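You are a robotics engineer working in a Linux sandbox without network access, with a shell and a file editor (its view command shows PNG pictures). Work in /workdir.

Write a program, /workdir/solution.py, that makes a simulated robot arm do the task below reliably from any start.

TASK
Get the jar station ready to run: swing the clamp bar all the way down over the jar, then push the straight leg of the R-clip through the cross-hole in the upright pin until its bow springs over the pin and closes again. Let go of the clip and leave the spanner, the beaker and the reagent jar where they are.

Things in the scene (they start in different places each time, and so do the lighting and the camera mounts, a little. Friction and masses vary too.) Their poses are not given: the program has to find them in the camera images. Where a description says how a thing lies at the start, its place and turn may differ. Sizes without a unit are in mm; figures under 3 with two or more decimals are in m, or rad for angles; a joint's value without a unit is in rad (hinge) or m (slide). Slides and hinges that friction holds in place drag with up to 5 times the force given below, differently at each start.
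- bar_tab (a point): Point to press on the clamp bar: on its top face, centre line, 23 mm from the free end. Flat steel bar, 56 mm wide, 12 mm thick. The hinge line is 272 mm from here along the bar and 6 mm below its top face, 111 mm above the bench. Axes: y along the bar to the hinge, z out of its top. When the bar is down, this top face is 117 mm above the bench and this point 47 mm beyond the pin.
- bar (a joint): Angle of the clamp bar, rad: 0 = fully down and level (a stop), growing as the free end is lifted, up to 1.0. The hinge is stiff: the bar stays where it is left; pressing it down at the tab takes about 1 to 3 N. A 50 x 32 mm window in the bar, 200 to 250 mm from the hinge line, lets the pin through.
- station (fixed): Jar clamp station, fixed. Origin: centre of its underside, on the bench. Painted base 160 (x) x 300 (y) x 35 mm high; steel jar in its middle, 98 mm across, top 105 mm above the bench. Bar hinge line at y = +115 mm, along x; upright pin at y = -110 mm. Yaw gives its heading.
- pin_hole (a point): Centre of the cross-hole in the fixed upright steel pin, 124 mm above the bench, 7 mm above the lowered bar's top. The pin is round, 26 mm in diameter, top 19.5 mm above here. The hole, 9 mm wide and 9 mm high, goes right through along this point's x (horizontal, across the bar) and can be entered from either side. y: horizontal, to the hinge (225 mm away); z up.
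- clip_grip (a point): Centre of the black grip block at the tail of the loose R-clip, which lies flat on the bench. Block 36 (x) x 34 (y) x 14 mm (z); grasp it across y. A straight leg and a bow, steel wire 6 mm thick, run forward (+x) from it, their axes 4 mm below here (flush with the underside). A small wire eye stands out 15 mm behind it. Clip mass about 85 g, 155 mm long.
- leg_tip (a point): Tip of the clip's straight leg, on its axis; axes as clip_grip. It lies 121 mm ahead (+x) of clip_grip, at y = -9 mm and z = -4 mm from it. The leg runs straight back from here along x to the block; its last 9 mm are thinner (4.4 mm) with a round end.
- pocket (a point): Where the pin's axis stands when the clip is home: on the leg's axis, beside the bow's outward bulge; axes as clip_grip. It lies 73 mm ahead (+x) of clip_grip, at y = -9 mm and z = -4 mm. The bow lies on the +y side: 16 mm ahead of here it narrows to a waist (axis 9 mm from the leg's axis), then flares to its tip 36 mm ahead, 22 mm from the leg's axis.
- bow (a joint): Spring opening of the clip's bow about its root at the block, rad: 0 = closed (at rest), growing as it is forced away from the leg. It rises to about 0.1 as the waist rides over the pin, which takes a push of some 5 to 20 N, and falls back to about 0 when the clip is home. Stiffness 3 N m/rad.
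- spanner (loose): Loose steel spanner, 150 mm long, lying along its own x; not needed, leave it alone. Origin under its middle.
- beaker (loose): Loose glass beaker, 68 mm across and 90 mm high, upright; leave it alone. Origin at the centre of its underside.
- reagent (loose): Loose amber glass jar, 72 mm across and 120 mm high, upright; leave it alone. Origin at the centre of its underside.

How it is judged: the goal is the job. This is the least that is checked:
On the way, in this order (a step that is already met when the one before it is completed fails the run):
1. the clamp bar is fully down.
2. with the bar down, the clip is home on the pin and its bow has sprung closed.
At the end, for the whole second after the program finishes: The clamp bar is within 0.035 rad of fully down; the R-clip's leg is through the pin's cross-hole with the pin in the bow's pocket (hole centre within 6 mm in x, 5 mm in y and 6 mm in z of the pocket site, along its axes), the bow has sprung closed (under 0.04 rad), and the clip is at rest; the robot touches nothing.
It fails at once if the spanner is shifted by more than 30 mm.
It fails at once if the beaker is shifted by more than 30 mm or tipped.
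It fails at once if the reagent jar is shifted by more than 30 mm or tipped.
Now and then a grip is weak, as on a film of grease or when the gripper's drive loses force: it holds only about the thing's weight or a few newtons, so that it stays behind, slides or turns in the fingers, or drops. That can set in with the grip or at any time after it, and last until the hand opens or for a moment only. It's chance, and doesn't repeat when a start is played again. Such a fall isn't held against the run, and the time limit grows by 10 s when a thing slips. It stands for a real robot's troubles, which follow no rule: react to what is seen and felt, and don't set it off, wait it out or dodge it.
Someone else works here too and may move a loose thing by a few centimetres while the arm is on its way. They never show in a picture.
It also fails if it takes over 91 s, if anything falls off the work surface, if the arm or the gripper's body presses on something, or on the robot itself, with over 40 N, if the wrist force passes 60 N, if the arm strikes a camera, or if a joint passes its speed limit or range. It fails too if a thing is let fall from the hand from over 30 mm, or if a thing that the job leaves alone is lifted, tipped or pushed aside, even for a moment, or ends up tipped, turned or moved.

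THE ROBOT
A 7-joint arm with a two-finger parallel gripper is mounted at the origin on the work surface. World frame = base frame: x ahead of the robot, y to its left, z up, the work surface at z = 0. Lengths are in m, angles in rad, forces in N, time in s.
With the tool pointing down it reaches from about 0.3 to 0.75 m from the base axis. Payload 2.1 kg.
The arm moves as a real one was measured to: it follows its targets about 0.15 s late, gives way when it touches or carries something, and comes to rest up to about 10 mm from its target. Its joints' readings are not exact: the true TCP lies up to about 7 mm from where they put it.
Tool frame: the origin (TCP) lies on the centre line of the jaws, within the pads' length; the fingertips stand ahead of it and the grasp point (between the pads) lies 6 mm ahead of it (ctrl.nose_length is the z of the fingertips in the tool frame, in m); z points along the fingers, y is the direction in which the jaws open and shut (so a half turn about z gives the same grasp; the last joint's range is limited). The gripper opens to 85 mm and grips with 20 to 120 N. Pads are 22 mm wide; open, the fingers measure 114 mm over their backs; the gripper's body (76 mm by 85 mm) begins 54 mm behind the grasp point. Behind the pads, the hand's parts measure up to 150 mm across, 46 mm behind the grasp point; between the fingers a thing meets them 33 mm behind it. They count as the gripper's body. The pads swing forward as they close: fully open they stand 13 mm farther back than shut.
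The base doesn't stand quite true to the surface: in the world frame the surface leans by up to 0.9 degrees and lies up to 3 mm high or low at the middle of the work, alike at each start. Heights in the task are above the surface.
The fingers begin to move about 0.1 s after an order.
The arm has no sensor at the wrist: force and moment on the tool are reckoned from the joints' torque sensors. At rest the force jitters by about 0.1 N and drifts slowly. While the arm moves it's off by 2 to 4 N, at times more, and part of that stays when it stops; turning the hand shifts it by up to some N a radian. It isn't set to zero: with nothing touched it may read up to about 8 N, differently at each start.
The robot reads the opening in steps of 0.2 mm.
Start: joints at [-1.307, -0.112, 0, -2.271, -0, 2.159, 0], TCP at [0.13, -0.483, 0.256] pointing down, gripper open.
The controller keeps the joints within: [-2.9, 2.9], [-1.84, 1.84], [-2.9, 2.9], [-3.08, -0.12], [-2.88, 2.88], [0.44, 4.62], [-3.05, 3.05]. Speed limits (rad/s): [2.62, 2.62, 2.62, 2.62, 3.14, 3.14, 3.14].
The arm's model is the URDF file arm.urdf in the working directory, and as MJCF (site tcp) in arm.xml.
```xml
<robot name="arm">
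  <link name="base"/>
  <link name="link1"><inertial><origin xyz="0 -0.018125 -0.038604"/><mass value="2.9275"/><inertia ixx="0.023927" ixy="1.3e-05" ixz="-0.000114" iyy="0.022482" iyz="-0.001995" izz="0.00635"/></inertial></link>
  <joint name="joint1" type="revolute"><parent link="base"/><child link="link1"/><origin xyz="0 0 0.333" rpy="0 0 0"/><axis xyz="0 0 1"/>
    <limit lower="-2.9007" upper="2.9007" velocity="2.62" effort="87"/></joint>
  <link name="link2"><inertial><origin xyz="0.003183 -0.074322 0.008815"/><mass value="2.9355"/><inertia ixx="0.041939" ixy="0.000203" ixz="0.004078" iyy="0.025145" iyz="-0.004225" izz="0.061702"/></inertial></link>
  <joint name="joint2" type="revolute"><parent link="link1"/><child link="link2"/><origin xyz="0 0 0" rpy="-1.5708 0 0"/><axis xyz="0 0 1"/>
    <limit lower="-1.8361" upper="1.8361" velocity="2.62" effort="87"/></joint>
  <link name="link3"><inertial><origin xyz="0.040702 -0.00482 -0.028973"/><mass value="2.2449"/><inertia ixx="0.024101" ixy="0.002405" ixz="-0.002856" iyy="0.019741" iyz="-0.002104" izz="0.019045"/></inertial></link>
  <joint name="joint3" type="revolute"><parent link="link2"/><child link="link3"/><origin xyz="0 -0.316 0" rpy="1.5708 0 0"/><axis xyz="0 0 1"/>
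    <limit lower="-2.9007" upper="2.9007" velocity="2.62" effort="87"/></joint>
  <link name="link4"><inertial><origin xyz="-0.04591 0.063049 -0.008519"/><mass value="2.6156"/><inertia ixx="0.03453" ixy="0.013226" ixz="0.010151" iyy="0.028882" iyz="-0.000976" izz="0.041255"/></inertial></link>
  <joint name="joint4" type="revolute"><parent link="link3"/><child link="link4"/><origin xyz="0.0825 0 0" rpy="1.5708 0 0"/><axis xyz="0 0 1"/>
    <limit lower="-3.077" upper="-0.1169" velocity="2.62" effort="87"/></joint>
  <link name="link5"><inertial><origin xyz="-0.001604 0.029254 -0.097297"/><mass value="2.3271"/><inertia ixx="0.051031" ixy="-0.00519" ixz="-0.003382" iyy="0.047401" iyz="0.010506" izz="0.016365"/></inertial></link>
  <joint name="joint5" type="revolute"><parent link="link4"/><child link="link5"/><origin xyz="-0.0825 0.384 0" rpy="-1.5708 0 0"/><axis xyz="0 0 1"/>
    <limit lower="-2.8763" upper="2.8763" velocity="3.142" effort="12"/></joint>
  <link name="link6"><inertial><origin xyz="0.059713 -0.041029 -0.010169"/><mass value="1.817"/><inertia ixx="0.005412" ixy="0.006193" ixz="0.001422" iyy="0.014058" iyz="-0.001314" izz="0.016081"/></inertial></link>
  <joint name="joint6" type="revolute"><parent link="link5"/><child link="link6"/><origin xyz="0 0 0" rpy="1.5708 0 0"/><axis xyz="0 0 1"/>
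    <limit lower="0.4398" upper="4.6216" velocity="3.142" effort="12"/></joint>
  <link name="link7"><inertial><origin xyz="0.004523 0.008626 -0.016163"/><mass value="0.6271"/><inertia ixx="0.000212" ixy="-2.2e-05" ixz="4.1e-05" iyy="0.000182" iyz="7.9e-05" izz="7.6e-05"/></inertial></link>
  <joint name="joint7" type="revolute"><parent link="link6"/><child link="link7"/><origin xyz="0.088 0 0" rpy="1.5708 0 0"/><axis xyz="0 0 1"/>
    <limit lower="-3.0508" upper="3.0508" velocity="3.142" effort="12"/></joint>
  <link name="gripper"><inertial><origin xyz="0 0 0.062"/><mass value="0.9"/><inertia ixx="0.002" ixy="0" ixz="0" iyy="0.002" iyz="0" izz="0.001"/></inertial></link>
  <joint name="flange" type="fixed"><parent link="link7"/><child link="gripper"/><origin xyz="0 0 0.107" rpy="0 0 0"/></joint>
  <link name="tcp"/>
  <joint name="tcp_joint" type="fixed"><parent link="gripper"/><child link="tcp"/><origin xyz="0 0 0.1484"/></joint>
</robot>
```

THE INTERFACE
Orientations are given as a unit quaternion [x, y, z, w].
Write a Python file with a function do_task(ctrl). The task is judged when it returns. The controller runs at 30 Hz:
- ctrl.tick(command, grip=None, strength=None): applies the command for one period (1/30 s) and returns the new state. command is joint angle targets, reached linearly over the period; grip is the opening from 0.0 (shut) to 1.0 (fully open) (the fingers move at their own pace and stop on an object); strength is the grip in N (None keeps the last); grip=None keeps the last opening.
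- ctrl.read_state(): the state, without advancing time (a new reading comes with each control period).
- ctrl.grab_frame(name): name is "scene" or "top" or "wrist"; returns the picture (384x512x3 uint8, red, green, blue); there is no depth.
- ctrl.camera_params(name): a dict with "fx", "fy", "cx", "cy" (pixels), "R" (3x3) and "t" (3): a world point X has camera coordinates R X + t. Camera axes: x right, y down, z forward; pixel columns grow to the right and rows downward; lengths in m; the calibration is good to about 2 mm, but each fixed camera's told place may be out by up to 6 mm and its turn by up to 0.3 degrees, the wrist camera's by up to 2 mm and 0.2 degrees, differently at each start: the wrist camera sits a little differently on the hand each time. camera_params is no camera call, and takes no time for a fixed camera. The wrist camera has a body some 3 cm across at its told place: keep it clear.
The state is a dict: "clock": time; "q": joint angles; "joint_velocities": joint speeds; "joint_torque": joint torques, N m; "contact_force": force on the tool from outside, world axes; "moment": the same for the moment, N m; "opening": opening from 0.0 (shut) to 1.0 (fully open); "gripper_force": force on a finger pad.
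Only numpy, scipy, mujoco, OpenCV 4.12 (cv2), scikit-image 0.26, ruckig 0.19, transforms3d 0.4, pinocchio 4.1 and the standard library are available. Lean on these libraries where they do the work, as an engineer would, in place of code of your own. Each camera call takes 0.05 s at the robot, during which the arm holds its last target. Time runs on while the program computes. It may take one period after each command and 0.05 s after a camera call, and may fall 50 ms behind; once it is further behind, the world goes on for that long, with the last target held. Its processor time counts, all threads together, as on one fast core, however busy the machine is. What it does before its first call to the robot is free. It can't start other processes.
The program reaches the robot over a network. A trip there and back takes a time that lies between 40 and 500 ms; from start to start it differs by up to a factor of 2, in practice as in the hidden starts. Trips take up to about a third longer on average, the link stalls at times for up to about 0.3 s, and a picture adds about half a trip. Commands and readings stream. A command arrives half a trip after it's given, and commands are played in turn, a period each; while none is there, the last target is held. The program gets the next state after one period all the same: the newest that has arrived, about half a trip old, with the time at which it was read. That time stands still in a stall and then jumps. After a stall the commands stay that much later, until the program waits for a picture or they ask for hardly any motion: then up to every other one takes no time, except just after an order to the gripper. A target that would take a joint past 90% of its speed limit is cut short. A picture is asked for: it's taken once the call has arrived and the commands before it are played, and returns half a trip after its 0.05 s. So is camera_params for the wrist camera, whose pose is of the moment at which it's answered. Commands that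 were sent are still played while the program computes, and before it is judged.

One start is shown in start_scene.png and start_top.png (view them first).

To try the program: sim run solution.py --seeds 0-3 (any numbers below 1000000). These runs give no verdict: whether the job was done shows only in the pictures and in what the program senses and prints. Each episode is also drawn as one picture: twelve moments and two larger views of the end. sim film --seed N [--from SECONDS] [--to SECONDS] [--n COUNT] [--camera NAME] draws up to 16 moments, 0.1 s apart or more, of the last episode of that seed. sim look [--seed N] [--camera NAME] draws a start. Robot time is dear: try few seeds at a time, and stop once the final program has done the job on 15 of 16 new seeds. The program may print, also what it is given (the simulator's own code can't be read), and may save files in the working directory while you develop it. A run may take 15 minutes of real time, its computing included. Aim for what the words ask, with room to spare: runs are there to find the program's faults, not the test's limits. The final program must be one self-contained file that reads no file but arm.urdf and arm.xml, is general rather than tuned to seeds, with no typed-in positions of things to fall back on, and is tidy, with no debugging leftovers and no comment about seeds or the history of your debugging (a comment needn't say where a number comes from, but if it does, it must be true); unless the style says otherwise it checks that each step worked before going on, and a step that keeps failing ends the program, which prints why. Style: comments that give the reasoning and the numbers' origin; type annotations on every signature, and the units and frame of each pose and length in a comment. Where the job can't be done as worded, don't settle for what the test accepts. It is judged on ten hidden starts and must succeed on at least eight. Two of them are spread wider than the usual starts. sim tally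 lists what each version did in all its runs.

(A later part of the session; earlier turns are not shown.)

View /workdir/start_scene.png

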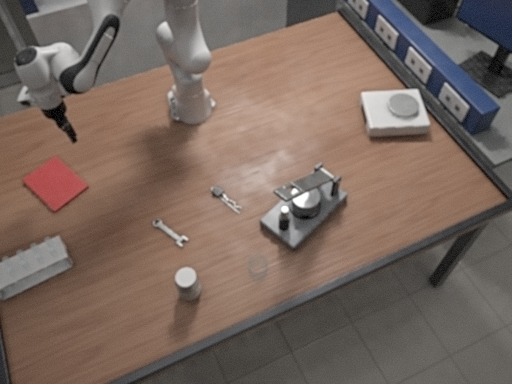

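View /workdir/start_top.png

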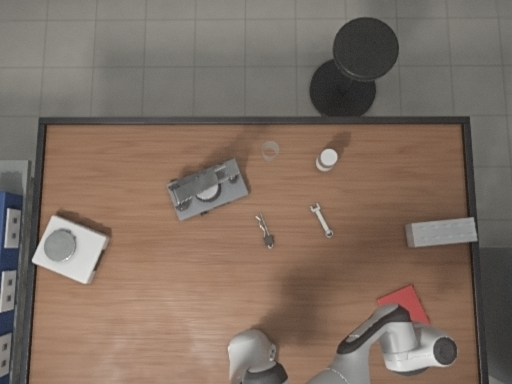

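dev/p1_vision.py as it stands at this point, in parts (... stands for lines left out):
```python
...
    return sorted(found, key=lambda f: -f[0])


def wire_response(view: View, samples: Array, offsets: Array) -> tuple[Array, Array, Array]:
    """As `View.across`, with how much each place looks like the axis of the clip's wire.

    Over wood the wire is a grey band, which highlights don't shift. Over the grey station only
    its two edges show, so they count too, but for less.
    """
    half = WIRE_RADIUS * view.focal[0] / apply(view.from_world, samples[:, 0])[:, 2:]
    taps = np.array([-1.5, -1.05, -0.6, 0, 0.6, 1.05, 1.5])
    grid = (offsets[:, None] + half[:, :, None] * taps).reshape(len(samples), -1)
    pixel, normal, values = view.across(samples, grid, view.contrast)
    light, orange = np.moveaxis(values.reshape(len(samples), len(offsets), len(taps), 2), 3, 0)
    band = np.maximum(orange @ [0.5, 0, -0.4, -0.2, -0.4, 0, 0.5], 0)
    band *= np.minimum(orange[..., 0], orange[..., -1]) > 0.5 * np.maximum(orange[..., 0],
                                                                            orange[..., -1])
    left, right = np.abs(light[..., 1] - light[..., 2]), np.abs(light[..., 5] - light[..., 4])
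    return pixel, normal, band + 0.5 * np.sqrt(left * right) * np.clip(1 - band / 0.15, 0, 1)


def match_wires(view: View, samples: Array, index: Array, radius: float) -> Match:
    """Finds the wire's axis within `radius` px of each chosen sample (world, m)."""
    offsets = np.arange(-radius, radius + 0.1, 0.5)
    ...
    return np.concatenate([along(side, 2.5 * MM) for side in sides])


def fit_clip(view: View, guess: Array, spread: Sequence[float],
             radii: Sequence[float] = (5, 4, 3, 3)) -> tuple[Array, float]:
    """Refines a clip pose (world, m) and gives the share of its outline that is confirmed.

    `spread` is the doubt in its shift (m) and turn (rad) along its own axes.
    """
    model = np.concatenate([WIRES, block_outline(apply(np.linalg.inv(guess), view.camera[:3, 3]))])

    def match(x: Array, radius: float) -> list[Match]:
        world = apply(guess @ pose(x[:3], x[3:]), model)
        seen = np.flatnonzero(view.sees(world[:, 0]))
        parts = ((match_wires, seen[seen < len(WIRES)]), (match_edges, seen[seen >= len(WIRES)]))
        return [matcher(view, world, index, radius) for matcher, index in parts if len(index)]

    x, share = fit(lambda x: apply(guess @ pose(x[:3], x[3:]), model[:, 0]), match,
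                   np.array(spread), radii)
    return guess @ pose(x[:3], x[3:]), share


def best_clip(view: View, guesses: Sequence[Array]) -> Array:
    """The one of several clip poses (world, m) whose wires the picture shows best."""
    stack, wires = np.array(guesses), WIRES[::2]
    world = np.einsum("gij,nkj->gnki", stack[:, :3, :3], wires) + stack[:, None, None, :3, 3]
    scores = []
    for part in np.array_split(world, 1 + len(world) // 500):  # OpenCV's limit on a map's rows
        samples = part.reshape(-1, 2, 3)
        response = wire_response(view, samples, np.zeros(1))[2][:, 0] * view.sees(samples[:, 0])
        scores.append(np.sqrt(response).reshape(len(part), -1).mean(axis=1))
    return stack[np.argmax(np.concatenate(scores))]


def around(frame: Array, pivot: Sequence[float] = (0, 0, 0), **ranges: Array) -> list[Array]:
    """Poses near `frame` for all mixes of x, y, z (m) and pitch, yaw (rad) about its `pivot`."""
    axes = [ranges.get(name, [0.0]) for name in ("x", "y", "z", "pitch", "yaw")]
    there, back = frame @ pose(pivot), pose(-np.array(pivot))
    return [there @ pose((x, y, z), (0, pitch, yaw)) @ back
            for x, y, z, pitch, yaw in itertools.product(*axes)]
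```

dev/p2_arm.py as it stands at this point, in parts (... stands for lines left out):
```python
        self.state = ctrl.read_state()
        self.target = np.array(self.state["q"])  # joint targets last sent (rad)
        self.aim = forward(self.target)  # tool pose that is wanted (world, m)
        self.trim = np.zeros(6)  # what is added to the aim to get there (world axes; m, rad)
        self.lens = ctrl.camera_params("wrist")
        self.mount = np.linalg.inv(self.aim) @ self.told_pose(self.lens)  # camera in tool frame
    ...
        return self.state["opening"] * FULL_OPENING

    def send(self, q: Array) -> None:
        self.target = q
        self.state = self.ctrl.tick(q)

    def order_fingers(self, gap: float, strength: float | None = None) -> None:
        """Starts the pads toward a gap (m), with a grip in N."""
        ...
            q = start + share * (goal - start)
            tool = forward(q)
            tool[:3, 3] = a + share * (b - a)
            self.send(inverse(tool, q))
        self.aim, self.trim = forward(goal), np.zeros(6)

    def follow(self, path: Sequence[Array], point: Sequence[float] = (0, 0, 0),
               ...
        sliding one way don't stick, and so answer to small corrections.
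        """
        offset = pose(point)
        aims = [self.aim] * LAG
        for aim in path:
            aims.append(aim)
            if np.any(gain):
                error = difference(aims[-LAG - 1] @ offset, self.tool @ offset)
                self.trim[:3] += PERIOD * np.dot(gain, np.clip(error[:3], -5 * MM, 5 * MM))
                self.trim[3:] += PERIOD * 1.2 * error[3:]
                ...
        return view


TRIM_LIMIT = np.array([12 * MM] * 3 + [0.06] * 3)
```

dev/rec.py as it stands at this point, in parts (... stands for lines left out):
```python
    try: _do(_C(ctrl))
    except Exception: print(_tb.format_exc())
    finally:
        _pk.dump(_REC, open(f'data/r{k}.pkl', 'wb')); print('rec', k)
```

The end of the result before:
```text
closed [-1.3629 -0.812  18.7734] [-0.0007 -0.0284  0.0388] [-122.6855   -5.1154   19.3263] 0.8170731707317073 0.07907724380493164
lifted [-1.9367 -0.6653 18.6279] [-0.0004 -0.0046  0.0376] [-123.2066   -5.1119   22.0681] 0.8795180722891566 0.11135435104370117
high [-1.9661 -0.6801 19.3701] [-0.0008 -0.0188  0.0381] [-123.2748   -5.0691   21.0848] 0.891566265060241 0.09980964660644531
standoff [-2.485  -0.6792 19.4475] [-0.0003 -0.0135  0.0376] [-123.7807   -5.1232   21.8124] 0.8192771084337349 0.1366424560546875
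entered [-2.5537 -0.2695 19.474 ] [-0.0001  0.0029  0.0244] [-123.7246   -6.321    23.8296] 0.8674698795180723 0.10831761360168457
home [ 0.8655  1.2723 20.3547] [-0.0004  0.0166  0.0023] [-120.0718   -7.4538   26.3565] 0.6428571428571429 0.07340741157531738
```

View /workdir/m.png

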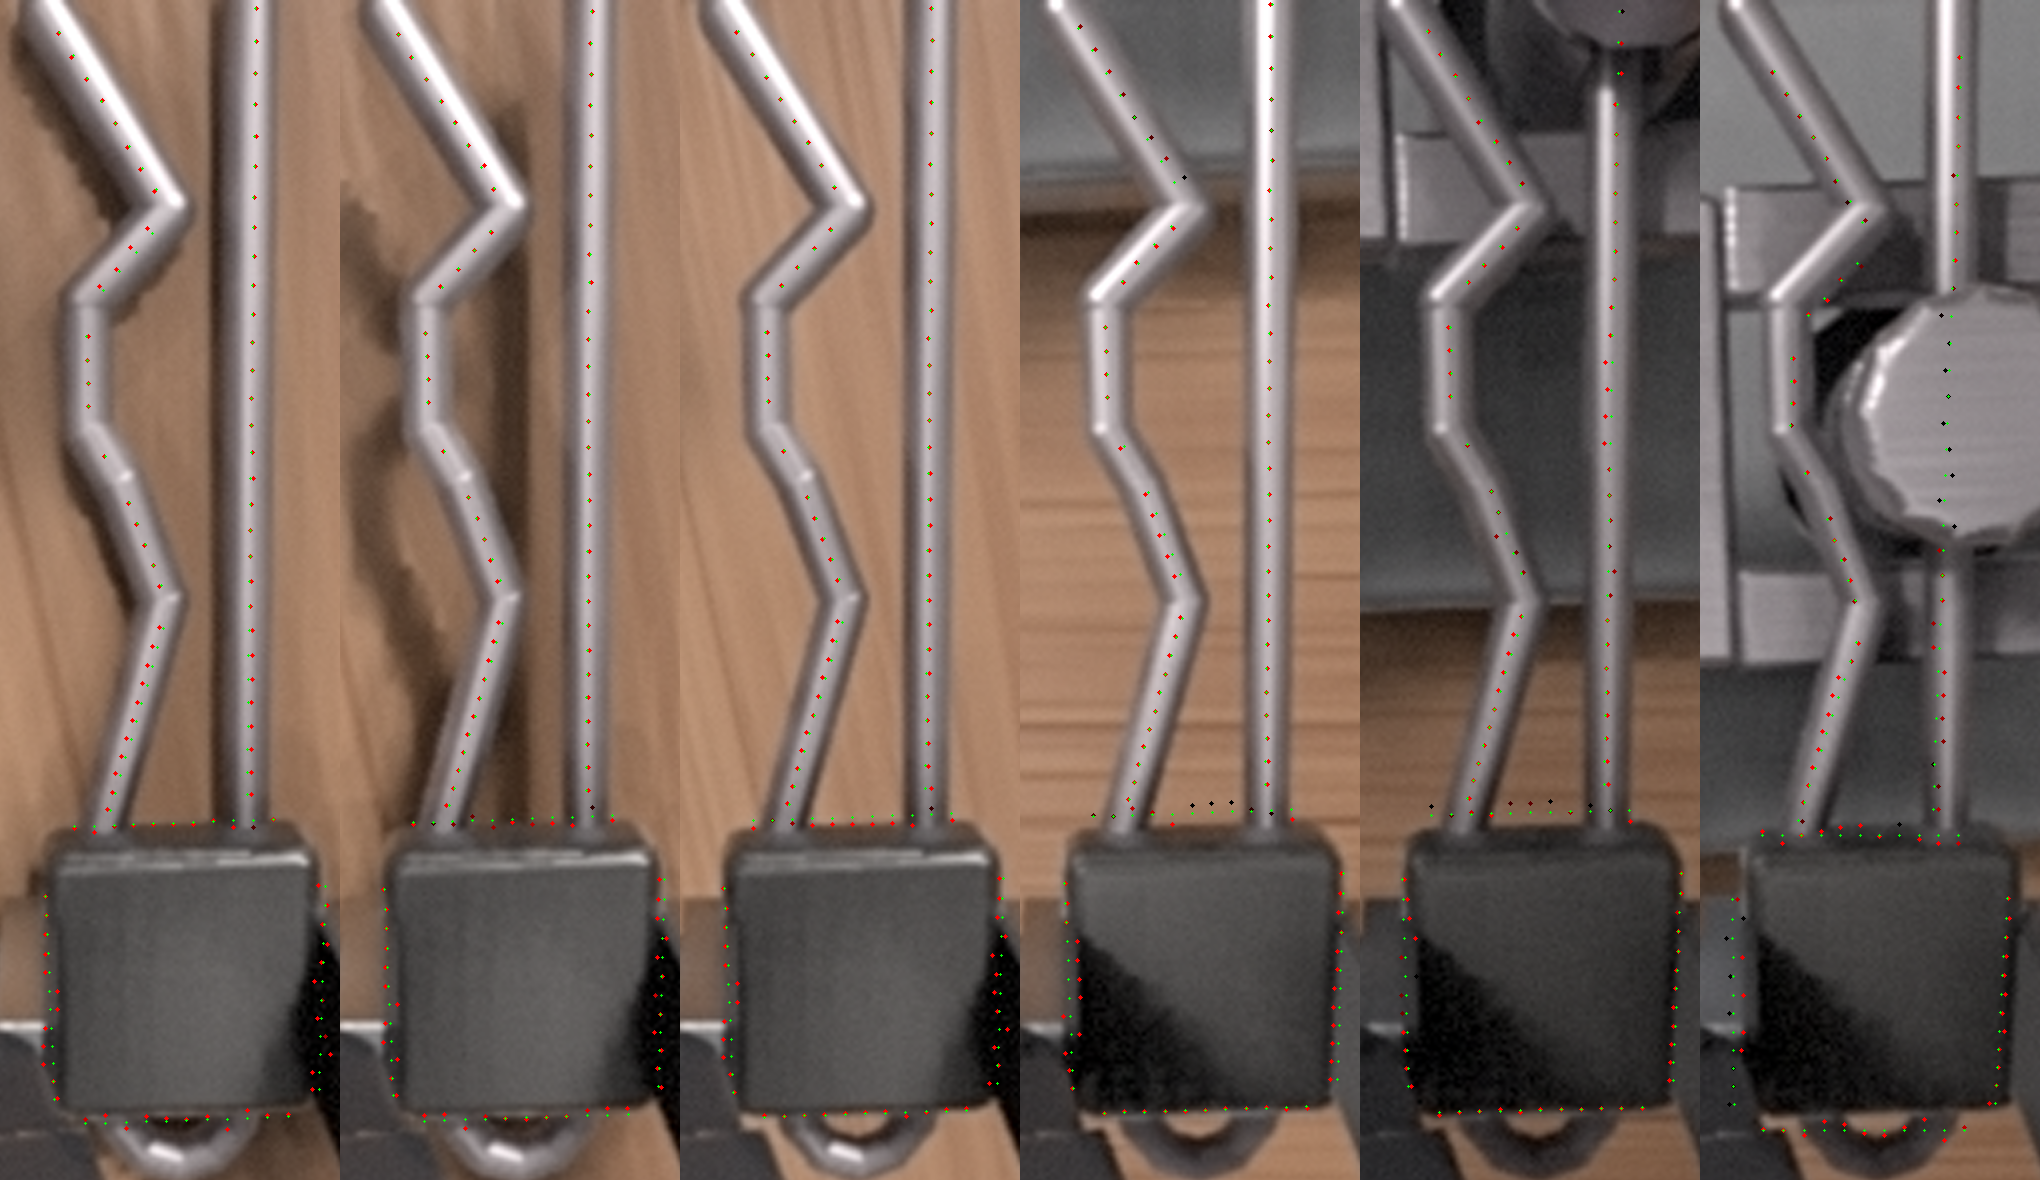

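```bash
cd /workdir; python - <<'E'
s=open('dev/p1_vision.py').read()
a=s.index('def wire_response'); b=s.index('def match_wires')
s=s[:a]+'''def wire_response(view: View, samples: Array, offsets: Array) -> tuple[Array, Array, Array]:
    """As `View.across`, with how much each place looks like the axis of the clip's wire.

    Over wood the wire is a grey band, which highlights don't shift. Over the grey station only
    its two edges show, so they stand in where there is no band.
    """
    half = WIRE_RADIUS * view.focal[0] / apply(view.from_world, samples[:, 0])[:, 2:]
    taps = np.array([-1.5, -1.05, -0.75, -0.5, 0, 0.5, 0.75, 1.05, 1.5])  # in wire radii
    grid = (offsets[:, None] + half[:, :, None] * taps).reshape(len(samples), -1)
    pixel, normal, values = view.across(samples, grid, view.contrast)
    light, orange = np.moveaxis(values.reshape(len(samples), len(offsets), len(taps), 2), 3, 0)
    band = np.maximum(orange @ [0.5, 0, -0.2, -0.2, -0.2, -0.2, -0.2, 0, 0.5], 0)
    on_wood = np.clip(np.minimum(orange[..., 0], orange[..., -1]).max(axis=1, keepdims=True)
                      / 0.15 - 1, 0, 1)
    edges = np.sqrt(np.abs((light[..., 1] - light[..., 2]) * (light[..., 7] - light[..., 6])))
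    return pixel, normal, on_wood * band + (1 - on_wood) * edges


'''+s[b:]
a=s.index('def fit_clip'); 
s=s[:a]+'''def fit_clip(view: View, guess: Array, spread: Sequence[float],
             pivot: Sequence[float] = (0, 0, 0)) -> tuple[Array, float]:
    """Refines a clip pose (world, m) and gives the share of its outline that is confirmed.

    `spread` is the doubt in its shift (m) and in its turn (rad) about `pivot` (clip frame, m).
    """
    model = np.concatenate([WIRES, block_outline(apply(np.linalg.inv(guess), view.camera[:3, 3]))])
    there, back = guess @ pose(pivot), pose(-np.array(pivot))

    def moved(x: Array) -> Array:
        return there @ pose(x[:3], x[3:]) @ back

    def match(x: Array, radius: float) -> list[Match]:
        world = apply(moved(x), model)
        seen = np.flatnonzero(view.sees(world[:, 0]))
        parts = ((match_wires, seen[seen < len(WIRES)]), (match_edges, seen[seen >= len(WIRES)]))
        return [matcher(view, world, index, radius) for matcher, index in parts if len(index)]

    x, share = fit(lambda x: apply(moved(x), model[:, 0]), match, np.array(spread), (6, 4, 3, 3))
    return moved(x), share


def best_clip(view: View, frame: Array, pivot: Sequence[float] = (0, 0, 0),
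              **ranges: Array) -> Array:
    """The clip pose (world, m) near `frame` that the picture bears out best.

    Tries all mixes of the given x, y, z (m) and pitch, yaw (rad) about `pivot` (clip frame, m).
    """
    axes = [ranges.get(name, [0.0]) for name in ("x", "y", "z", "pitch", "yaw")]
    there, back = frame @ pose(pivot), pose(-np.array(pivot))
    guesses = np.array([there @ pose((x, y, z), (0, pitch, yaw)) @ back
                        for x, y, z, pitch, yaw in itertools.product(*axes)])
    block = block_outline(apply(np.linalg.inv(frame), view.camera[:3, 3]))[1::3]

    def score(some: Array) -> Array:
        wires, edges = ((np.einsum("gij,nkj->gnki", some[:, :3, :3], samples)
                         + some[:, None, None, :3, 3]).reshape(-1, 2, 3)
                        for samples in (WIRES[::2], block))
        wire = wire_response(view, wires, np.zeros(1))[2][:, 0] * view.sees(wires[:, 0])
        edge = view.edge_strength(edges, np.array([-1.0, 1.0]))[2].max(axis=1)
        edge *= view.sees(edges[:, 0])
        return sum(np.sqrt(part).reshape(len(some), -1).sum(axis=1) for part in (wire, edge))

    batches = np.array_split(guesses, 1 + len(guesses) // 500)  # OpenCV limits a map's rows
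    return guesses[np.argmax(np.concatenate([score(batch) for batch in batches]))]
'''
open('dev/p1_vision.py','w').write(s)

s=open('dev/p2_arm.py').read()
s=s.replace('''        aims = [self.aim] * LAG
        for aim in path:
            aims.append(aim)
            if np.any(gain):
                error = difference(aims[-LAG - 1] @ offset, self.tool @ offset)''','''        for aim in path:
            if np.any(gain):
                error = difference(self.past_aims[0] @ offset, self.tool @ offset)''')
s=s.replace('''        self.trim = np.zeros(6)  #''','''        self.past_aims = deque([self.aim] * LAG, LAG)
        self.trim = np.zeros(6)  #''')
s=s.replace('''        self.target = q
        self.state = self.ctrl.tick(q)''','''        self.target = q
        self.past_aims.append(self.aim)
        self.state = self.ctrl.tick(q)''')
s=s.replace('''            self.send(inverse(tool, q))
        self.aim, self.trim = forward(goal), np.zeros(6)''','''            self.aim = tool
            self.send(inverse(tool, q))
        self.trim = np.zeros(6)''')
s=s.replace("\n\nTRIM_LIMIT = np.array([12 * MM] * 3 + [0.06] * 3)\n","")
s=s.replace("LAG = 8 ","TRIM_LIMIT = np.array([14 * MM] * 3 + [0.06] * 3)  # m, rad: just over the arm's own errors\nLAG = 8 ")
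s=s.replace("`glide`","`follow`")
open('dev/p2_arm.py','w').write(s)
E
cat > dev/p3_task.py <<'E'


# ------------------------------------------------------------------ the job

OPEN_GAP = 52 * MM  # 9 mm clear on each side of the block, yet narrow among the other things
GRIP = 100.0  # N; the pads must keep the clip from turning when its tip, 121 mm out, is pushed
CARRY_HEIGHT = 0.17  # m, of the clip above the bench: the pin's top is 26 mm lower
# Places of the leg's tip along the hole's axis (m; 0 is the pin's axis, -13 mm its near side).
STANDOFF = -58 * MM  # leaves the servo 3 s of creeping before the pin
THROUGH = 14 * MM  # out at the far side, so the clip would stay if let go; the bow is still free
HOME = LEG_TIP[0] - POCKET[0] + 0.5 * MM  # the pocket has more room behind the pin than ahead
# Where to try for the hole (station y and z, m). Height is the less certain, so it comes first.
SEARCH = np.array([(0, 0), (0, 3.5), (0, -3), (3, 0), (-3, 0), (0, 7)]) * MM
HALF_TURN = pose(rotvec=(np.pi, 0, 0))


class Slipped(Failure):
    """The clip has moved in the fingers or has left them."""


def hand_down(frame: Array, xyz: Sequence[float]) -> Array:
    """Tool pose (world, m) at `xyz` (m) of `frame`, along its -z, with the camera on its +x."""
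    return frame @ pose(xyz, (0, np.pi, 0))


def raised(frame: Array, height: float) -> Array:
    """A world pose moved up by `height` (m)."""
    return pose((0, 0, height)) @ frame


def steps(limit: float, step: float) -> Array:
    """Values from -limit to limit."""
    return np.arange(-limit, limit + step / 2, step)


class Job:
    """Lowers the bar, measures the pin, fetches the clip and pushes it home.

    The pin and the held clip are both measured by the wrist camera, and the pin from the posture
    that later inserts the clip, so the errors of the camera's mount and of the joint readings
    (up to 2 and 7 mm) mostly cancel. The hole leaves only 1.5 mm around the leg.
    """

    def __init__(self, ctrl: Any) -> None:
        self.robot = Robot(ctrl)
        self.nose = ctrl.nose_length  # fingertips ahead of the TCP (m)
        self.parked = self.robot.target  # the start posture hides nothing from the top camera
        top, scene = self.robot.fixed_view("top"), self.robot.fixed_view("scene")
        self.station = find_station(top, scene)
        if self.station.share < 0.55:
            raise Failure("the fixed cameras don't show the station")
        self.station.frame[2, 3] = 0.0  # the fitted height only soaked up the cameras' errors
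        self.sightings = self.sight_clip(top)
        self.held = np.eye(4)  # clip pose in the tool frame (m)
        self.taken_at = np.eye(4)  # tool pose (world, m) at which the clip left the bench
        posture = best_posture(self.over_pin(-30 * MM), self.parked)
        if posture is None:
            raise Failure("the pin is out of reach")
        self.posture = posture  # joint angles (rad) halfway through the insertion

    # ---- geometry

    @property
    def hole(self) -> Array:
        """Pose of the hole's centre (world, m), with x pointing away from the robot."""
        frame = self.station.frame @ pose(HOLE)
        return frame if frame[:2, 0] @ frame[:2, 3] > 0 else frame @ pose(rotvec=(0, 0, np.pi))

    def over_pin(self, x: float = 0.0, z: float = 0.0) -> Array:
        """Tool pose (world, m) for holding the clip home, moved by x, z (hole frame, m)."""
        return hand_down(self.hole, [x, 0, z + self.nose - 5 * MM] - POCKET)

    def on_bar(self, angle: float) -> Array:
        """Tool pose (world, m) with the shut fingertips on the tab of a bar at `angle` (rad)."""
        # On a sloping bar the fingers' outer edge touches, 12 mm from their middle.
        tips = apply(bar_frame(angle), np.array([0, -276, 6]) * MM)
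        tips[1] += 12 * MM * min(1, angle / 0.3)
        place = apply(np.linalg.inv(self.hole) @ self.station.frame, tips)
        # Leaning the hand back as it rises keeps the wrist within reach.
        return hand_down(self.hole, place) @ pose(rotvec=(0, -0.35 * angle, 0)) @ pose(
            (0, 0, -self.nose))

    def to_grasp(self, clip: Array) -> Array:
        """Tool pose (world, m), square to the bench, for gripping a clip's block (world, m)."""
        level = self.level(clip)
        # The fingertips stop 2 mm above the block's underside; at this gap they are 1 mm short.
        return hand_down(level, (0, 0, self.nose - BLOCK[2] + 1 * MM))

    def level(self, clip: Array) -> Array:
        """A clip pose (world, m) laid parallel to the bench, whose lean the station shares."""
        bench = pose(rotvec=turn_of(self.station.frame))
        level = bench @ pose(rotvec=(0, 0, heading_of(np.linalg.inv(bench) @ clip)))
        level[:3, 3] = clip[:3, 3]
        return level

    def tip_at(self, x: float, y: float = 0.0, z: float = 0.0) -> Array:
        """Tool pose (world, m) that lines up the held leg with its tip at x, y, z (hole frame)."""
        upside_down = self.held[2, 2] > 0  # it can land that way after a drop
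        leg = self.hole @ pose((x, y, z)) @ (HALF_TURN if upside_down else np.eye(4))
        return leg @ pose(-LEG_TIP) @ np.linalg.inv(self.held)

    def tip(self) -> Array:
        """Where the held leg's tip is now (hole frame, m)."""
        return apply(np.linalg.inv(self.hole) @ self.robot.tool @ self.held, LEG_TIP)

    def rise(self, height: float = CARRY_HEIGHT) -> None:
        """Lifts the hand straight up until the fingertips are at least at `height` (world, m)."""
        robot = self.robot
        missing = height + self.nose - robot.aim[2, 3]
        if missing > 0:
            robot.follow(robot.line(raised(robot.aim, missing), 0.25))

    # ---- the bar

    def lower_bar(self) -> None:
        robot = self.robot
        robot.order_fingers(0, 40)
        # From 80 mm on the robot's side the camera looks straight down on the bar.
        lookout = raised(self.on_bar(self.station.angle), 45 * MM)
        lookout = pose(-80 * MM * self.hole[:3, 0]) @ lookout
        lookout[:3, :3] = self.over_pin()[:3, :3]
        robot.travel(inverse(lookout, self.posture), 0.6)
        view = robot.look()
        self.station.frame = slide_station(view, self.station, 22 * MM, 2 * MM)
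        for radii in ((8, 6, 4), (4, 3, 2)):
            self.station.angle = scan_bar([view], self.station.frame)
            self.station = fit_station([view], self.station,
                                       (0.01, 0.01, 0.005, 0.005, 0.005, 0.03, 0.03), radii)
        if self.station.share < 0.5:
            raise Failure("the wrist camera doesn't show the station where it should be")
        for attempt in range(3):
            self.press_bar(extra=6.0 + 4 * attempt)
            if self.survey_pin():
                return
        raise Failure(f"the bar stays up at {self.station.angle:.2f} rad")

    def press_bar(self, extra: float) -> None:
        """Swings the bar down and presses it on its stop with `extra` N over the hinge's drag."""
        robot = self.robot
        start = self.station.angle + 0.15  # 40 mm off the tab
        free = robot.force
        loads = [0.0]

        def pressing(limit: float) -> bool:
            loads.append(float((robot.force - free)[2]))
            return bool(np.linalg.norm(robot.force - free) > 26 or loads[-1] > limit)

        robot.follow(robot.line(self.on_bar(start), 0.2))
        swing = [self.on_bar(start + s * (0.025 - start))
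                 for s in progress(0.4 / start, 1.0 / start)]
        if robot.follow(swing, stop=lambda: pressing(26)):
            # The drag is 15 N at most. At 12 mm/s the late readings add some 5 N to the limit.
            limit = np.clip(np.median(loads[-20:]), 5, 15) + extra
            robot.follow(robot.line(raised(self.on_bar(0), -25 * MM), 0.012),
                         stop=lambda: pressing(limit))
        robot.follow(robot.line(raised(robot.tool, 45 * MM), 0.15))

    def survey_pin(self) -> bool:
        """Measures the station from where the clip will be put in. True if the bar is down."""
        robot = self.robot
        robot.travel(inverse(self.over_pin(-10 * MM, 45 * MM), self.posture), 0.3)
        views = [robot.look()]
        self.station.angle = scan_bar(views, self.station.frame)
        self.station = fit_station(views, self.station, [0.005] * 3 + [0.01] * 3 + [0.02],
                                   (12, 8, 5, 3, 2))
        if self.station.angle > 0.03:
            return False
        robot.travel(inverse(self.over_pin(), self.posture), 0.2)
        views.append(robot.look())
        self.station.angle = 0.0
        self.station = fit_station(views, self.station, [0.005] * 3 + [0.01] * 3 + [1e-4],
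                                   (6, 4, 3, 2.5, 2.5))
        if self.station.share < 0.45:
            raise Failure("the pictures of the pin don't match the station")
        return True

    # ---- fetching the clip

    def sight_clip(self, view: View) -> list[Array]:
        """Rough poses (world, m) worth a closer look, from a fixed camera; the best is first."""
        found = search_clip(view, *bench_grid(3 * MM), self.station.frame)
        return [clip for score, clip in found[:2] if score > 0.08]

    def see_lying_clip(self, near: Array) -> Array | None:
        """Pose (world, m) of the clip by a wrist picture, if it lies within 0.1 m of `near`."""
        view = self.robot.look()
        xs, ys = (near[k, 3] + steps(0.1, 2 * MM) for k in (0, 1))
        found = search_clip(view, xs, ys, self.station.frame)
        if not found or found[0][0] < 0.15:
            return None
        rough = self.level(found[0][1])
        clip, share = fit_clip(view, rough, (0.005, 0.005, 0.005, 0.004, 0.004, 0.05))
        if share < 0.75:
            # After a drop it may lie upside down, or with its wires up on something.
            for side in (rough, rough @ HALF_TURN):
                guess = best_clip(view, side, x=steps(6 * MM, 3 * MM), y=steps(3 * MM, 3 * MM),
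                                  pitch=steps(0.6, 0.1), yaw=steps(0.2, 0.025))
                other = fit_clip(view, guess, (0.005, 0.005, 0.005, 0.1, 0.1, 0.05))
                clip, share = max((clip, share), other, key=lambda f: f[1])
        return clip if share > 0.55 else None

    def hover_over(self, clip: Array, height: float) -> None:
        """Takes the open hand to `height` (m) above the grasp of a clip (world, m)."""
        robot = self.robot
        grasp = self.to_grasp(clip)
        step = difference(grasp, robot.aim)
        if (np.linalg.norm(step[:2]) > 15 * MM or abs(step[5]) > 0.25
                or not reaches(inverse(grasp, robot.target), grasp)):
            posture = best_posture(raised(grasp, 30 * MM), robot.target)
            if posture is None:
                raise Failure("the clip is out of reach")
            self.rise(0.16)  # above the pin, the tallest thing about
            robot.travel(inverse(raised(grasp, 0.16), posture))
        if height < 0.16:
            robot.follow(robot.line(raised(grasp, height), 0.18))

    def find_clip(self) -> Array:
        """Pose (world, m) of the clip on the bench, with the hand ending above it."""
        robot = self.robot
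        for camera in (None, "top", "scene"):
            if camera:
                self.rise(0.2)
                robot.travel(np.r_[self.parked[:6], robot.target[6]], 0.6)
                robot.rest()
                self.sightings = self.sight_clip(robot.fixed_view(camera))
            while self.sightings:
                rough = self.sightings.pop(0)
                if best_posture(self.to_grasp(rough), robot.target) is not None:
                    self.hover_over(rough, 0.16)
                    clip = self.see_lying_clip(rough)
                    if clip is not None:
                        return clip
        raise Failure("the clip is nowhere to be seen within reach")

    def reach_clip(self) -> Array:
        """Brings the open hand just above the clip, following it if it is moved meanwhile."""
        clip = self.find_clip()
        for _ in range(4):
            self.hover_over(clip, 45 * MM)
            seen = self.see_lying_clip(clip)
            if seen is None:
                self.sightings = [clip]
                clip = self.find_clip()
                continue
            step = difference(self.to_grasp(seen), self.to_grasp(clip))
            clip = seen
            if np.linalg.norm(step[:2]) < 8 * MM and abs(step[5]) < 0.1:
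                return clip
        raise Failure("the clip doesn't stay in one place")

    def close_on(self, clip: Array) -> None:
        """Lowers the open hand round the block of a clip (world, m) and grips it."""
        robot = self.robot
        grasp, free = self.to_grasp(clip), robot.force
        robot.follow(robot.line(raised(grasp, 25 * MM), 0.08))
        if not robot.follow(robot.line(grasp, 0.025) + [grasp] * LAG, (0, 0, self.nose), 1.8,
                            stop=lambda: (robot.force - free)[2] > 12):
            robot.rest()
            if robot.tool[2, 3] - grasp[2, 3] > 6 * MM:  # not the bench, but the block's top
                raise Slipped("a finger landed on something")
        robot.set_fingers(0, GRIP)
        if abs(robot.gap - 2 * BLOCK[1]) > 6 * MM:
            raise Slipped(f"the fingers closed to {robot.gap / MM:.0f} mm, not on the block")
        self.held = np.linalg.inv(robot.tool) @ clip

    def pick_up(self) -> None:
        robot = self.robot
        robot.order_fingers(OPEN_GAP)
        clip = self.reach_clip()
        self.sightings, self.taken_at = [clip], self.to_grasp(clip)
        self.close_on(clip)
        # A short lift shows whether the grip holds while a fall would do no harm.
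        robot.follow(robot.line(raised(self.taken_at, 28 * MM), 0.1))
        view = robot.look()
        # Closing centres the block and may turn it a little. The pitch, which a picture shows
        # badly, stays as it was on the bench unless the grip gives.
        guess = best_clip(view, robot.tool @ self.held, x=steps(4 * MM, 2 * MM),
                          y=steps(6 * MM, 1.5 * MM), yaw=steps(0.075, 0.015))
        clip, share = fit_clip(view, guess, (0.005, 0.003, 0.003, 0.005, 0.002, 0.02))
        expected, self.held = self.held, np.linalg.inv(robot.tool) @ clip
        self.check_grip(view)
        if share < 0.65 or abs(self.held[2, 3] - expected[2, 3]) > 6 * MM:
            raise Slipped("the clip isn't in the fingers as it should be")

    def see_held_clip(self, view: View) -> Array:
        """Clip pose in the tool frame (m), wherever it has slid or drooped between the pads."""
        tool = self.robot.tool
        down = 1 if self.held[2, 2] < 0 else -1  # the sign of a droop in the clip's own axes
        pitches = down * np.r_[np.arange(-0.2, 0.6, 0.05), np.arange(0.6, 1.7, 0.1)]
        guess = best_clip(view, tool @ self.held, x=np.arange(-26, 11, 2) * MM, pitch=pitches,
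                          z=-down * np.array([0, 5 * MM]))
        clip = fit_clip(view, guess, (0.003, 0.001, 0.002, 0.005, 0.02, 0.01))[0]
        return np.linalg.inv(tool) @ clip

    def check_grip(self, view: View) -> None:
        """Raises Slipped, and updates `held`, unless the clip is where it was in the fingers."""
        if self.robot.gap < 2 * BLOCK[1] - 7 * MM:
            raise Slipped("the clip has left the fingers")
        seen = self.see_held_clip(view)
        step = difference(seen, self.held)
        # The limits are above the scatter of such fits with the station behind the clip.
        if np.linalg.norm(step[:3]) > 4 * MM or abs(step[4]) > 0.06:
            self.held = seen
            raise Slipped(f"the clip slid {np.linalg.norm(step[:3]) / MM:.0f} mm and turned "
                          f"{step[4]:.2f} rad in the fingers")

    def put_back(self) -> None:
        """Lays a badly held clip down where it was taken, and lifts the open hand clear."""
        robot = self.robot
        if robot.gap > 20 * MM and robot.tool[2, 3] > self.taken_at[2, 3] + 18 * MM:
            leg = apply(self.held, LEG_TIP) - [0, 0, self.nose - BLOCK[2]]
            length, droop = np.hypot(leg[0], leg[2]), np.arctan2(leg[2], -leg[0])

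            def pivoted(angle: float) -> Array:
                """Tool pose that keeps the tip on one spot of the bench at this droop (rad)."""
                return self.taken_at @ pose((length * (np.cos(angle) - 1), 0,
                                             -length * np.sin(angle)))

            start = float(np.clip(droop + 0.25, 0.25, np.pi / 2))
            if np.linalg.norm((robot.aim - self.taken_at)[:2, 3]) > 20 * MM:
                self.rise(CARRY_HEIGHT + 0.05 * start)
                above = raised(self.taken_at, CARRY_HEIGHT + 0.05 * start)
                robot.travel(inverse(above, self.taken_posture))
                robot.follow(robot.line(raised(pivoted(start), 10 * MM), 0.15))
            else:
                start = float(np.arcsin(min(1, (robot.aim - self.taken_at)[2, 3] / length)))
            robot.order_fingers(0, 20)  # the lightest grip lets the bench turn the clip level
            free = robot.force
            arc = [pivoted(start * (1 - s)) for s in progress(0.5 / start, 2 / start)]
            robot.follow(robot.line(arc[0], 0.08) + arc,
                         stop=lambda: np.linalg.norm(robot.force - free) > 25)
            robot.rest()
        elif robot.tool[2, 3] > self.taken_at[2, 3] + 40 * MM:
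            self.sightings = []  # it fell on the way
        robot.set_fingers(OPEN_GAP)

    # ---- putting the clip in

    def carry_to_pin(self) -> None:
        robot = self.robot
        self.taken_posture = robot.target
        self.rise()
        standoff = self.tip_at(STANDOFF)
        robot.travel(inverse(raised(standoff, CARRY_HEIGHT - HOLE[2]), self.posture))
        robot.follow(robot.line(standoff, 0.12))
        self.check_grip(robot.look())

    def thread(self) -> None:
        """Gets the leg through the hole, trying other places round it if the tip meets the pin."""
        robot, axis = self.robot, self.hole[:3, 0]
        point = apply(self.held, LEG_TIP)
        sideways = 2.0 * (np.eye(3) - np.outer(axis, axis))
        # Swing the elbow toward the side that takes the last joint away from its limit.
        idle = np.linalg.svd(jacobian(robot.target))[2][-1]
        swing = -0.04 * np.sign(idle[2] * idle[6] * robot.target[6])
        for y, z in SEARCH:
            if y or z:
                robot.follow(robot.line(self.tip_at(STANDOFF + 12 * MM, y, z), 0.05))
            path = iter(robot.line(self.tip_at(THROUGH + 20 * MM, y, z), 0.013))
            pushes: list[float] = []

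            def past(x: float) -> Callable[[], bool]:
                def stop() -> bool:
                    pushes.append(-robot.force @ axis)
                    # Up to 10 N may go into guiding the round tip in; more means a miss.
                    return self.tip()[0] > x or pushes[-1] > np.median(pushes) + 11
                return stop

            # The first 0.7 s only set every joint sliding, so that their friction is steady.
            robot.follow(itertools.islice(path, 21), point, 0.0, swing, past(0.0))
            robot.follow(path, point, sideways, swing, past(-PIN_RADIUS - 2 * MM))
            # From the pin on, the hole guides the leg and the servo would only fight it.
            robot.follow(path, point, 0.0, swing, past(THROUGH - 2 * MM))
            view = robot.look()
            self.check_grip(view)
            if self.tip()[0] > THROUGH - 5 * MM:
                return
        raise Failure("the leg doesn't find the hole")

    def push_home(self) -> None:
        """Pushes the threaded clip until the pin is in its pocket."""
        robot, axis = self.robot, self.hole[:3, 0]
        point, free = apply(self.held, LEG_TIP), robot.force
        _, y, z = apply(np.linalg.inv(self.hole) @ robot.aim, point)
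        # Until the waist is over the pin, 16 mm before home, the arm winds up like a spring.
        # Stopping there leaves the rest of the way for it to unwind.
        robot.follow(robot.line(self.tip_at(HOME + 15 * MM, y, z), 0.012), point,
                     stop=lambda: self.tip()[0] > HOME - 15 * MM
                     or (free - robot.force) @ axis > 30)
        robot.rest()
        if self.tip()[0] < HOME - 17 * MM:
            raise Failure("the bow doesn't spring over the pin")
        # The pocket's rear slope is too gentle to feel, so the last mm go by the readings.
        for _ in range(5):
            short = HOME - self.tip()[0]
            if abs(short) < 1.2 * MM:
                return
            stride = 0.8 * short + np.sign(short) * 0.5 * MM
            robot.follow(robot.line(pose(stride * axis) @ robot.aim, 0.015), point)
            robot.rest()

    def let_go(self) -> tuple[Array, float]:
        """Opens the hand. Returns the clip's pose (world, m) and its tip's x (hole frame, m)."""
        robot = self.robot
        expected = robot.tool @ self.held
        robot.set_fingers(OPEN_GAP)
        view = robot.look()
        # The leg can only slide in the hole and tilt about it by its play, 3 mm in 26.
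        pivot = apply(np.linalg.inv(expected), self.hole[:3, 3])
        guess = best_clip(view, expected, pivot, x=np.arange(-34, 9, 1.5) * MM,
                          pitch=steps(0.12, 0.04), yaw=steps(0.09, 0.03))
        pivot = apply(np.linalg.inv(guess), self.hole[:3, 3])
        clip, share = fit_clip(view, guess, (0.003, 0.002, 0.0015, 0.05, 0.04, 0.03), pivot)
        if share < 0.4:
            raise Failure("the clip isn't to be seen on the pin")
        return clip, float(LEG_TIP[0] - apply(np.linalg.inv(clip), self.hole[:3, 3])[0])

    def seat(self) -> None:
        """Pushes the threaded clip home and lets go, gripping anew if it slid in the fingers."""
        robot = self.robot
        for _ in range(4):
            self.push_home()
            clip, depth = self.let_go()
            if abs(depth - HOME) < 4 * MM:
                return
            print(f"The clip is {(HOME - depth) / MM:.0f} mm from home; gripping it again.")
            grasp = self.to_grasp(clip)
            robot.follow(robot.line(grasp, 0.03) + [grasp] * 2 * LAG, (0, 0, self.nose), 1.8)
            robot.set_fingers(0, GRIP)
            self.held = np.linalg.inv(robot.tool) @ clip
            robot.follow(robot.line(self.tip_at(depth), 0.02))
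        raise Failure("the clip doesn't go home")

    def run(self) -> None:
        robot = self.robot
        self.lower_bar()
        for _ in range(5):
            try:
                self.pick_up()
                self.carry_to_pin()
                self.thread()
                break
            except Slipped as slip:
                print(f"Starting over with the clip: {slip}.")
                self.withdraw()
                self.put_back()
        else:
            raise Failure("the clip keeps slipping")
        self.seat()
        robot.follow(robot.line(raised(robot.aim, 60 * MM), 0.1))
        robot.rest()

    def withdraw(self) -> None:
        """Backs the hand away from the pin along the hole's axis, if it is there."""
        robot = self.robot
        x, y, z = apply(np.linalg.inv(self.hole), robot.aim[:3, 3])
        back = x - (STANDOFF - LEG_TIP[0])
        if back > 0 and x < 0 and abs(y) < 30 * MM and abs(z - self.nose) < 30 * MM:
            robot.follow(robot.line(pose(-back * self.hole[:3, 0]) @ robot.aim, 0.04))


def do_task(ctrl: Any) -> None:
    try:
        Job(ctrl).run()
        print("The bar is down and the clip is home.")
    except Failure as failure:
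        print(f"Stopped: {failure}.")
E
cat > dev/rec.py <<'E'


import pickle as _pk, sys as _sys, traceback as _tb
np.set_printoptions(precision=3, suppress=True, linewidth=200)
_REC = {'views': [], 'log': [], 'fixed': [], 'ctx': [], 'wig': None}
_J = []
_look = Robot.look
def _l(r):
    v = _look(r); f = _sys._getframe(1); j = f.f_locals.get('self'); _J[:] = [j]
    _REC['views'].append((f.f_code.co_name, v.rgb.astype('u1'), dict(fx=v.focal[0], fy=v.focal[1], cx=v.centre[0], cy=v.centre[1]), v.camera, v.usable.astype('u1'), r.tool, dict(r.state)))
    _REC['ctx'].append((j.station.frame.copy(), j.station.angle, j.held.copy(), r.aim.copy(), {k: x.copy() for k, x in f.f_locals.items() if k in ('near', 'expected')}))
    return v
Robot.look = _l
_fv = Robot.fixed_view
def _f(r, n):
    v = _fv(r, n); _REC['fixed'].append((n, v.rgb.astype('u1'), dict(fx=v.focal[0], fy=v.focal[1], cx=v.centre[0], cy=v.centre[1]), v.camera)); return v
Robot.fixed_view = _f
def _h(H): return f"{(1e3 * H[:3, 3]).round(1)} {(1e3 * turn_of(pose(rotvec=(0, np.pi, 0)) @ H)).round()} tip {(1e3 * apply(H, LEG_TIP)).round(1)}"
def _wrap(name, show):
    f = getattr(Job, name)
    def g(self, *a, **k):
        o = f(self, *a, **k); print(f"{self.robot.state['clock']:5.1f} {name}", show(self, o)); return o
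    setattr(Job, name, g)
_wrap('__init__', lambda j, o: (j.station.frame[:2, 3], round(heading_of(j.station.frame), 2), round(j.station.angle, 2), round(j.station.share, 2), j.posture.round(1)))
_wrap('press_bar', lambda j, o: (round(j.station.angle, 2), round(j.station.share, 2)))
_wrap('survey_pin', lambda j, o: (o, 1e3 * j.hole[:3, 3], turn_of(j.station.frame), round(j.station.share, 2)))
_wrap('see_lying_clip', lambda j, o: None if o is None else (1e3 * o[:3, 3], turn_of(o)))
_wrap('close_on', lambda j, o: _h(j.held))
_wrap('see_held_clip', lambda j, o: _h(o) + f" gap {j.robot.gap*1e3:.1f} {j.robot.state['gripper_force']:.0f}N tip {(1e3*j.tip()).round(1)}")
_wrap('pick_up', lambda j, o: _h(j.held))
_wrap('push_home', lambda j, o: 1e3 * j.tip())
_wrap('let_go', lambda j, o: round(1e3 * o[1], 1))
_wrap('put_back', lambda j, o: '')
_fc = fit_clip
def fit_clip(*a, **k):
    o = _fc(*a, **k); print(f'  [{o[1]:.2f}]', end=''); return o
class _C:
    def __init__(s, c): s.c = c; s.nose_length = c.nose_length; s.read_state = c.read_state; s.camera_params = c.camera_params; s.grab_frame = c.grab_frame
    def tick(s, q, **k):
        st = s.c.tick(q, **k); _REC['log'].append((np.array(q), k, st)); return st
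_do = do_task
def do_task(ctrl):
    k = int(abs(ctrl.camera_params('top')['t'][0]) * 1e7)
    try: _do(_C(ctrl))
    except Exception: print(_tb.format_exc())
    finally:
        _pk.dump(_REC, open(f'data/r{k}.pkl', 'wb')); print('rec', k)
E
cat > dev/wig.py <<'E'
_th = Job.thread
def _t(j):
    _th(j); r = j.robot
    x0, y, z = apply(np.linalg.inv(j.hole) @ r.aim @ j.held, LEG_TIP); back = j.tip()[0] - 1 * MM
    a0 = r.aim; mid = pose(-back * j.hole[:3, 0]) @ a0; out = []
    r.follow(r.line(mid, .02)); r.rest(); f0 = r.force
    for d in ((0, 0, 1), (0, 0, -1), (0, 1, 0), (0, -1, 0)):
        r.follow(r.line(pose(j.hole[:3, :3] @ d * 8 * MM) @ mid, .015)); r.rest(); out.append(1e3 * j.tip()); print('   wig', out[-1], (r.force - f0) @ j.hole[:3, :3])
    print('   CENTRE y', (out[2][1] + out[3][1]) / 2, 'z', (out[0][2] + out[1][2]) / 2); _REC['wig'] = (out, j.hole, j.held)
    r.follow(r.line(mid, .02)); r.follow(r.line(a0, .02))
Job.thread = _t
E
cat > dev/mk.sh <<'E'
cd /workdir; cat dev/p1_vision.py dev/p2_arm.py dev/p3_task.py > dev/core.py; cp dev/core.py solution.py; cat dev/core.py dev/rec.py "$@" > dev/run.py
E
sh dev/mk.sh dev/wig.py; mv data/r82932.pkl data/old3.pkl; sim run dev/run.py --seeds 0-1
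```

```text
seed 0: ran (5.13 s, 0.11 s of it while the program computed)
  peaks (forces smoothed over 0.04 s; joint_speed as a share of its limit): {'wrist_N': 10.73, 'joint_speed': 0.7}
  printed:
      0.0 __init__ (array([0.633, 0.287]), 0.18, np.float64(0.76), 0.85, array([-0.8,  0.6,  1.1, -2.1, -0.6,  2.2, -2.6]))
    Traceback (most recent call last):
      File "/workdir/dev/run.py", line 1234, in do_task
        try: _do(_C(ctrl))
             ~~~^^^^^^^^^^
      File "/workdir/dev/run.py", line 1187, in do_task
        Job(ctrl).run()
        ~~~~~~~~~~~~~^^
      File "/workdir/dev/run.py", line 1159, in run
        self.lower_bar()
        ~~~~~~~~~~~~~~^^
      File "/workdir/dev/run.py", line 847, in lower_bar
        self.station.frame = slide_station(view, self.station, 22 * MM, 2 * MM)
                             ~~~~~~~~~~~~~^^^^^^^^^^^^^^^^^^^^^^^^^^^^^^^^^^^^^
      File "/workdir/dev/run.py", line 329, in slide_station
        strength = view.edge_strength(moved, np.array([-1.0, 0, 1.0]))[2].max(axis=1)
                   ~~~~~~~~~~~~~~~~~~^^^^^^^^^^^^^^^^^^^^^^^^^^^^^^^^^
      File "/workdir/dev/run.py", line 193, in edge_strength
        pixel, normal, ahead = self.across(samples, offsets + 0.5, self.contrast)
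                               ~~~~~~~~~~~^^^^^^^^^^^^^^^^^^^^^^^^^^^^^^^^^^^^^^^
      File "/workdir/dev/run.py", line 189, in across
        return ends[:, 0], normal, self.look_up(layer, grid)
                                   ~~~~~~~~~~~~^^^^^^^^^^^^^
      File "/workdir/dev/run.py", line 177, in look_up
        return cv2.remap(layer, pixels.astype(np.float32), None, cv2.INTER_LINEAR,
               ~~~~~~~~~^^^^^^^^^^^^^^^^^^^^^^^^^^^^^^^^^^^^^^^^^^^^^^^^^^^^^^^^^^
    cv2.error: OpenCV(4.12.0) /io/opencv/modules/imgproc/src/imgwarp.cpp:1713: error: (-215:Assertion failed) dst.cols < SHRT_MAX && dst.rows < SHRT_MAX && src.cols < SHRT_MAX && src.rows < SHRT_MAX in function 'remap'
    
    
    rec 3481
seed 1: ran (5.09 s, 0.12 s of it while the program computed)
  peaks (forces smoothed over 0.04 s; joint_speed as a share of its limit): {'wrist_N': 6.95, 'joint_speed': 0.83}
  printed:
      0.0 __init__ (array([0.631, 0.164]), 0.23, np.float64(0.56), 0.89, array([ 1.2,  0.5, -1.2, -2.2,  0.6,  2.3,  2.6]))
    Traceback (most recent call last):
      File "/workdir/dev/run.py", line 1234, in do_task
        try: _do(_C(ctrl))
             ~~~^^^^^^^^^^
      File "/workdir/dev/run.py", line 1187, in do_task
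        Job(ctrl).run()
        ~~~~~~~~~~~~~^^
      File "/workdir/dev/run.py", line 1159, in run
        self.lower_bar()
        ~~~~~~~~~~~~~~^^
      File "/workdir/dev/run.py", line 847, in lower_bar
        self.station.frame = slide_station(view, self.station, 22 * MM, 2 * MM)
                             ~~~~~~~~~~~~~^^^^^^^^^^^^^^^^^^^^^^^^^^^^^^^^^^^^^
      File "/workdir/dev/run.py", line 329, in slide_station
        strength = view.edge_strength(moved, np.array([-1.0, 0, 1.0]))[2].max(axis=1)
                   ~~~~~~~~~~~~~~~~~~^^^^^^^^^^^^^^^^^^^^^^^^^^^^^^^^^
      File "/workdir/dev/run.py", line 193, in edge_strength
        pixel, normal, ahead = self.across(samples, offsets + 0.5, self.contrast)
                               ~~~~~~~~~~~^^^^^^^^^^^^^^^^^^^^^^^^^^^^^^^^^^^^^^^
      File "/workdir/dev/run.py", line 189, in across
        return ends[:, 0], normal, self.look_up(layer, grid)
                                   ~~~~~~~~~~~~^^^^^^^^^^^^^
      File "/workdir/dev/run.py", line 177, in look_up
        return cv2.remap(layer, pixels.astype(np.float32), None, cv2.INTER_LINEAR,
               ~~~~~~~~~^^^^^^^^^^^^^^^^^^^^^^^^^^^^^^^^^^^^^^^^^^^^^^^^^^^^^^^^^^
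    cv2.error: OpenCV(4.12.0) /io/opencv/modules/imgproc/src/imgwarp.cpp:1713: error: (-215:Assertion failed) dst.cols < SHRT_MAX && dst.rows < SHRT_MAX && src.cols < SHRT_MAX && src.rows < SHRT_MAX in function 'remap'
    
    
    rec 248321
seed 0 drawn, picture: /workdir/pics/film_22_0.png
seed 1 drawn, picture: /workdir/pics/film_22_1.png
2 run
```

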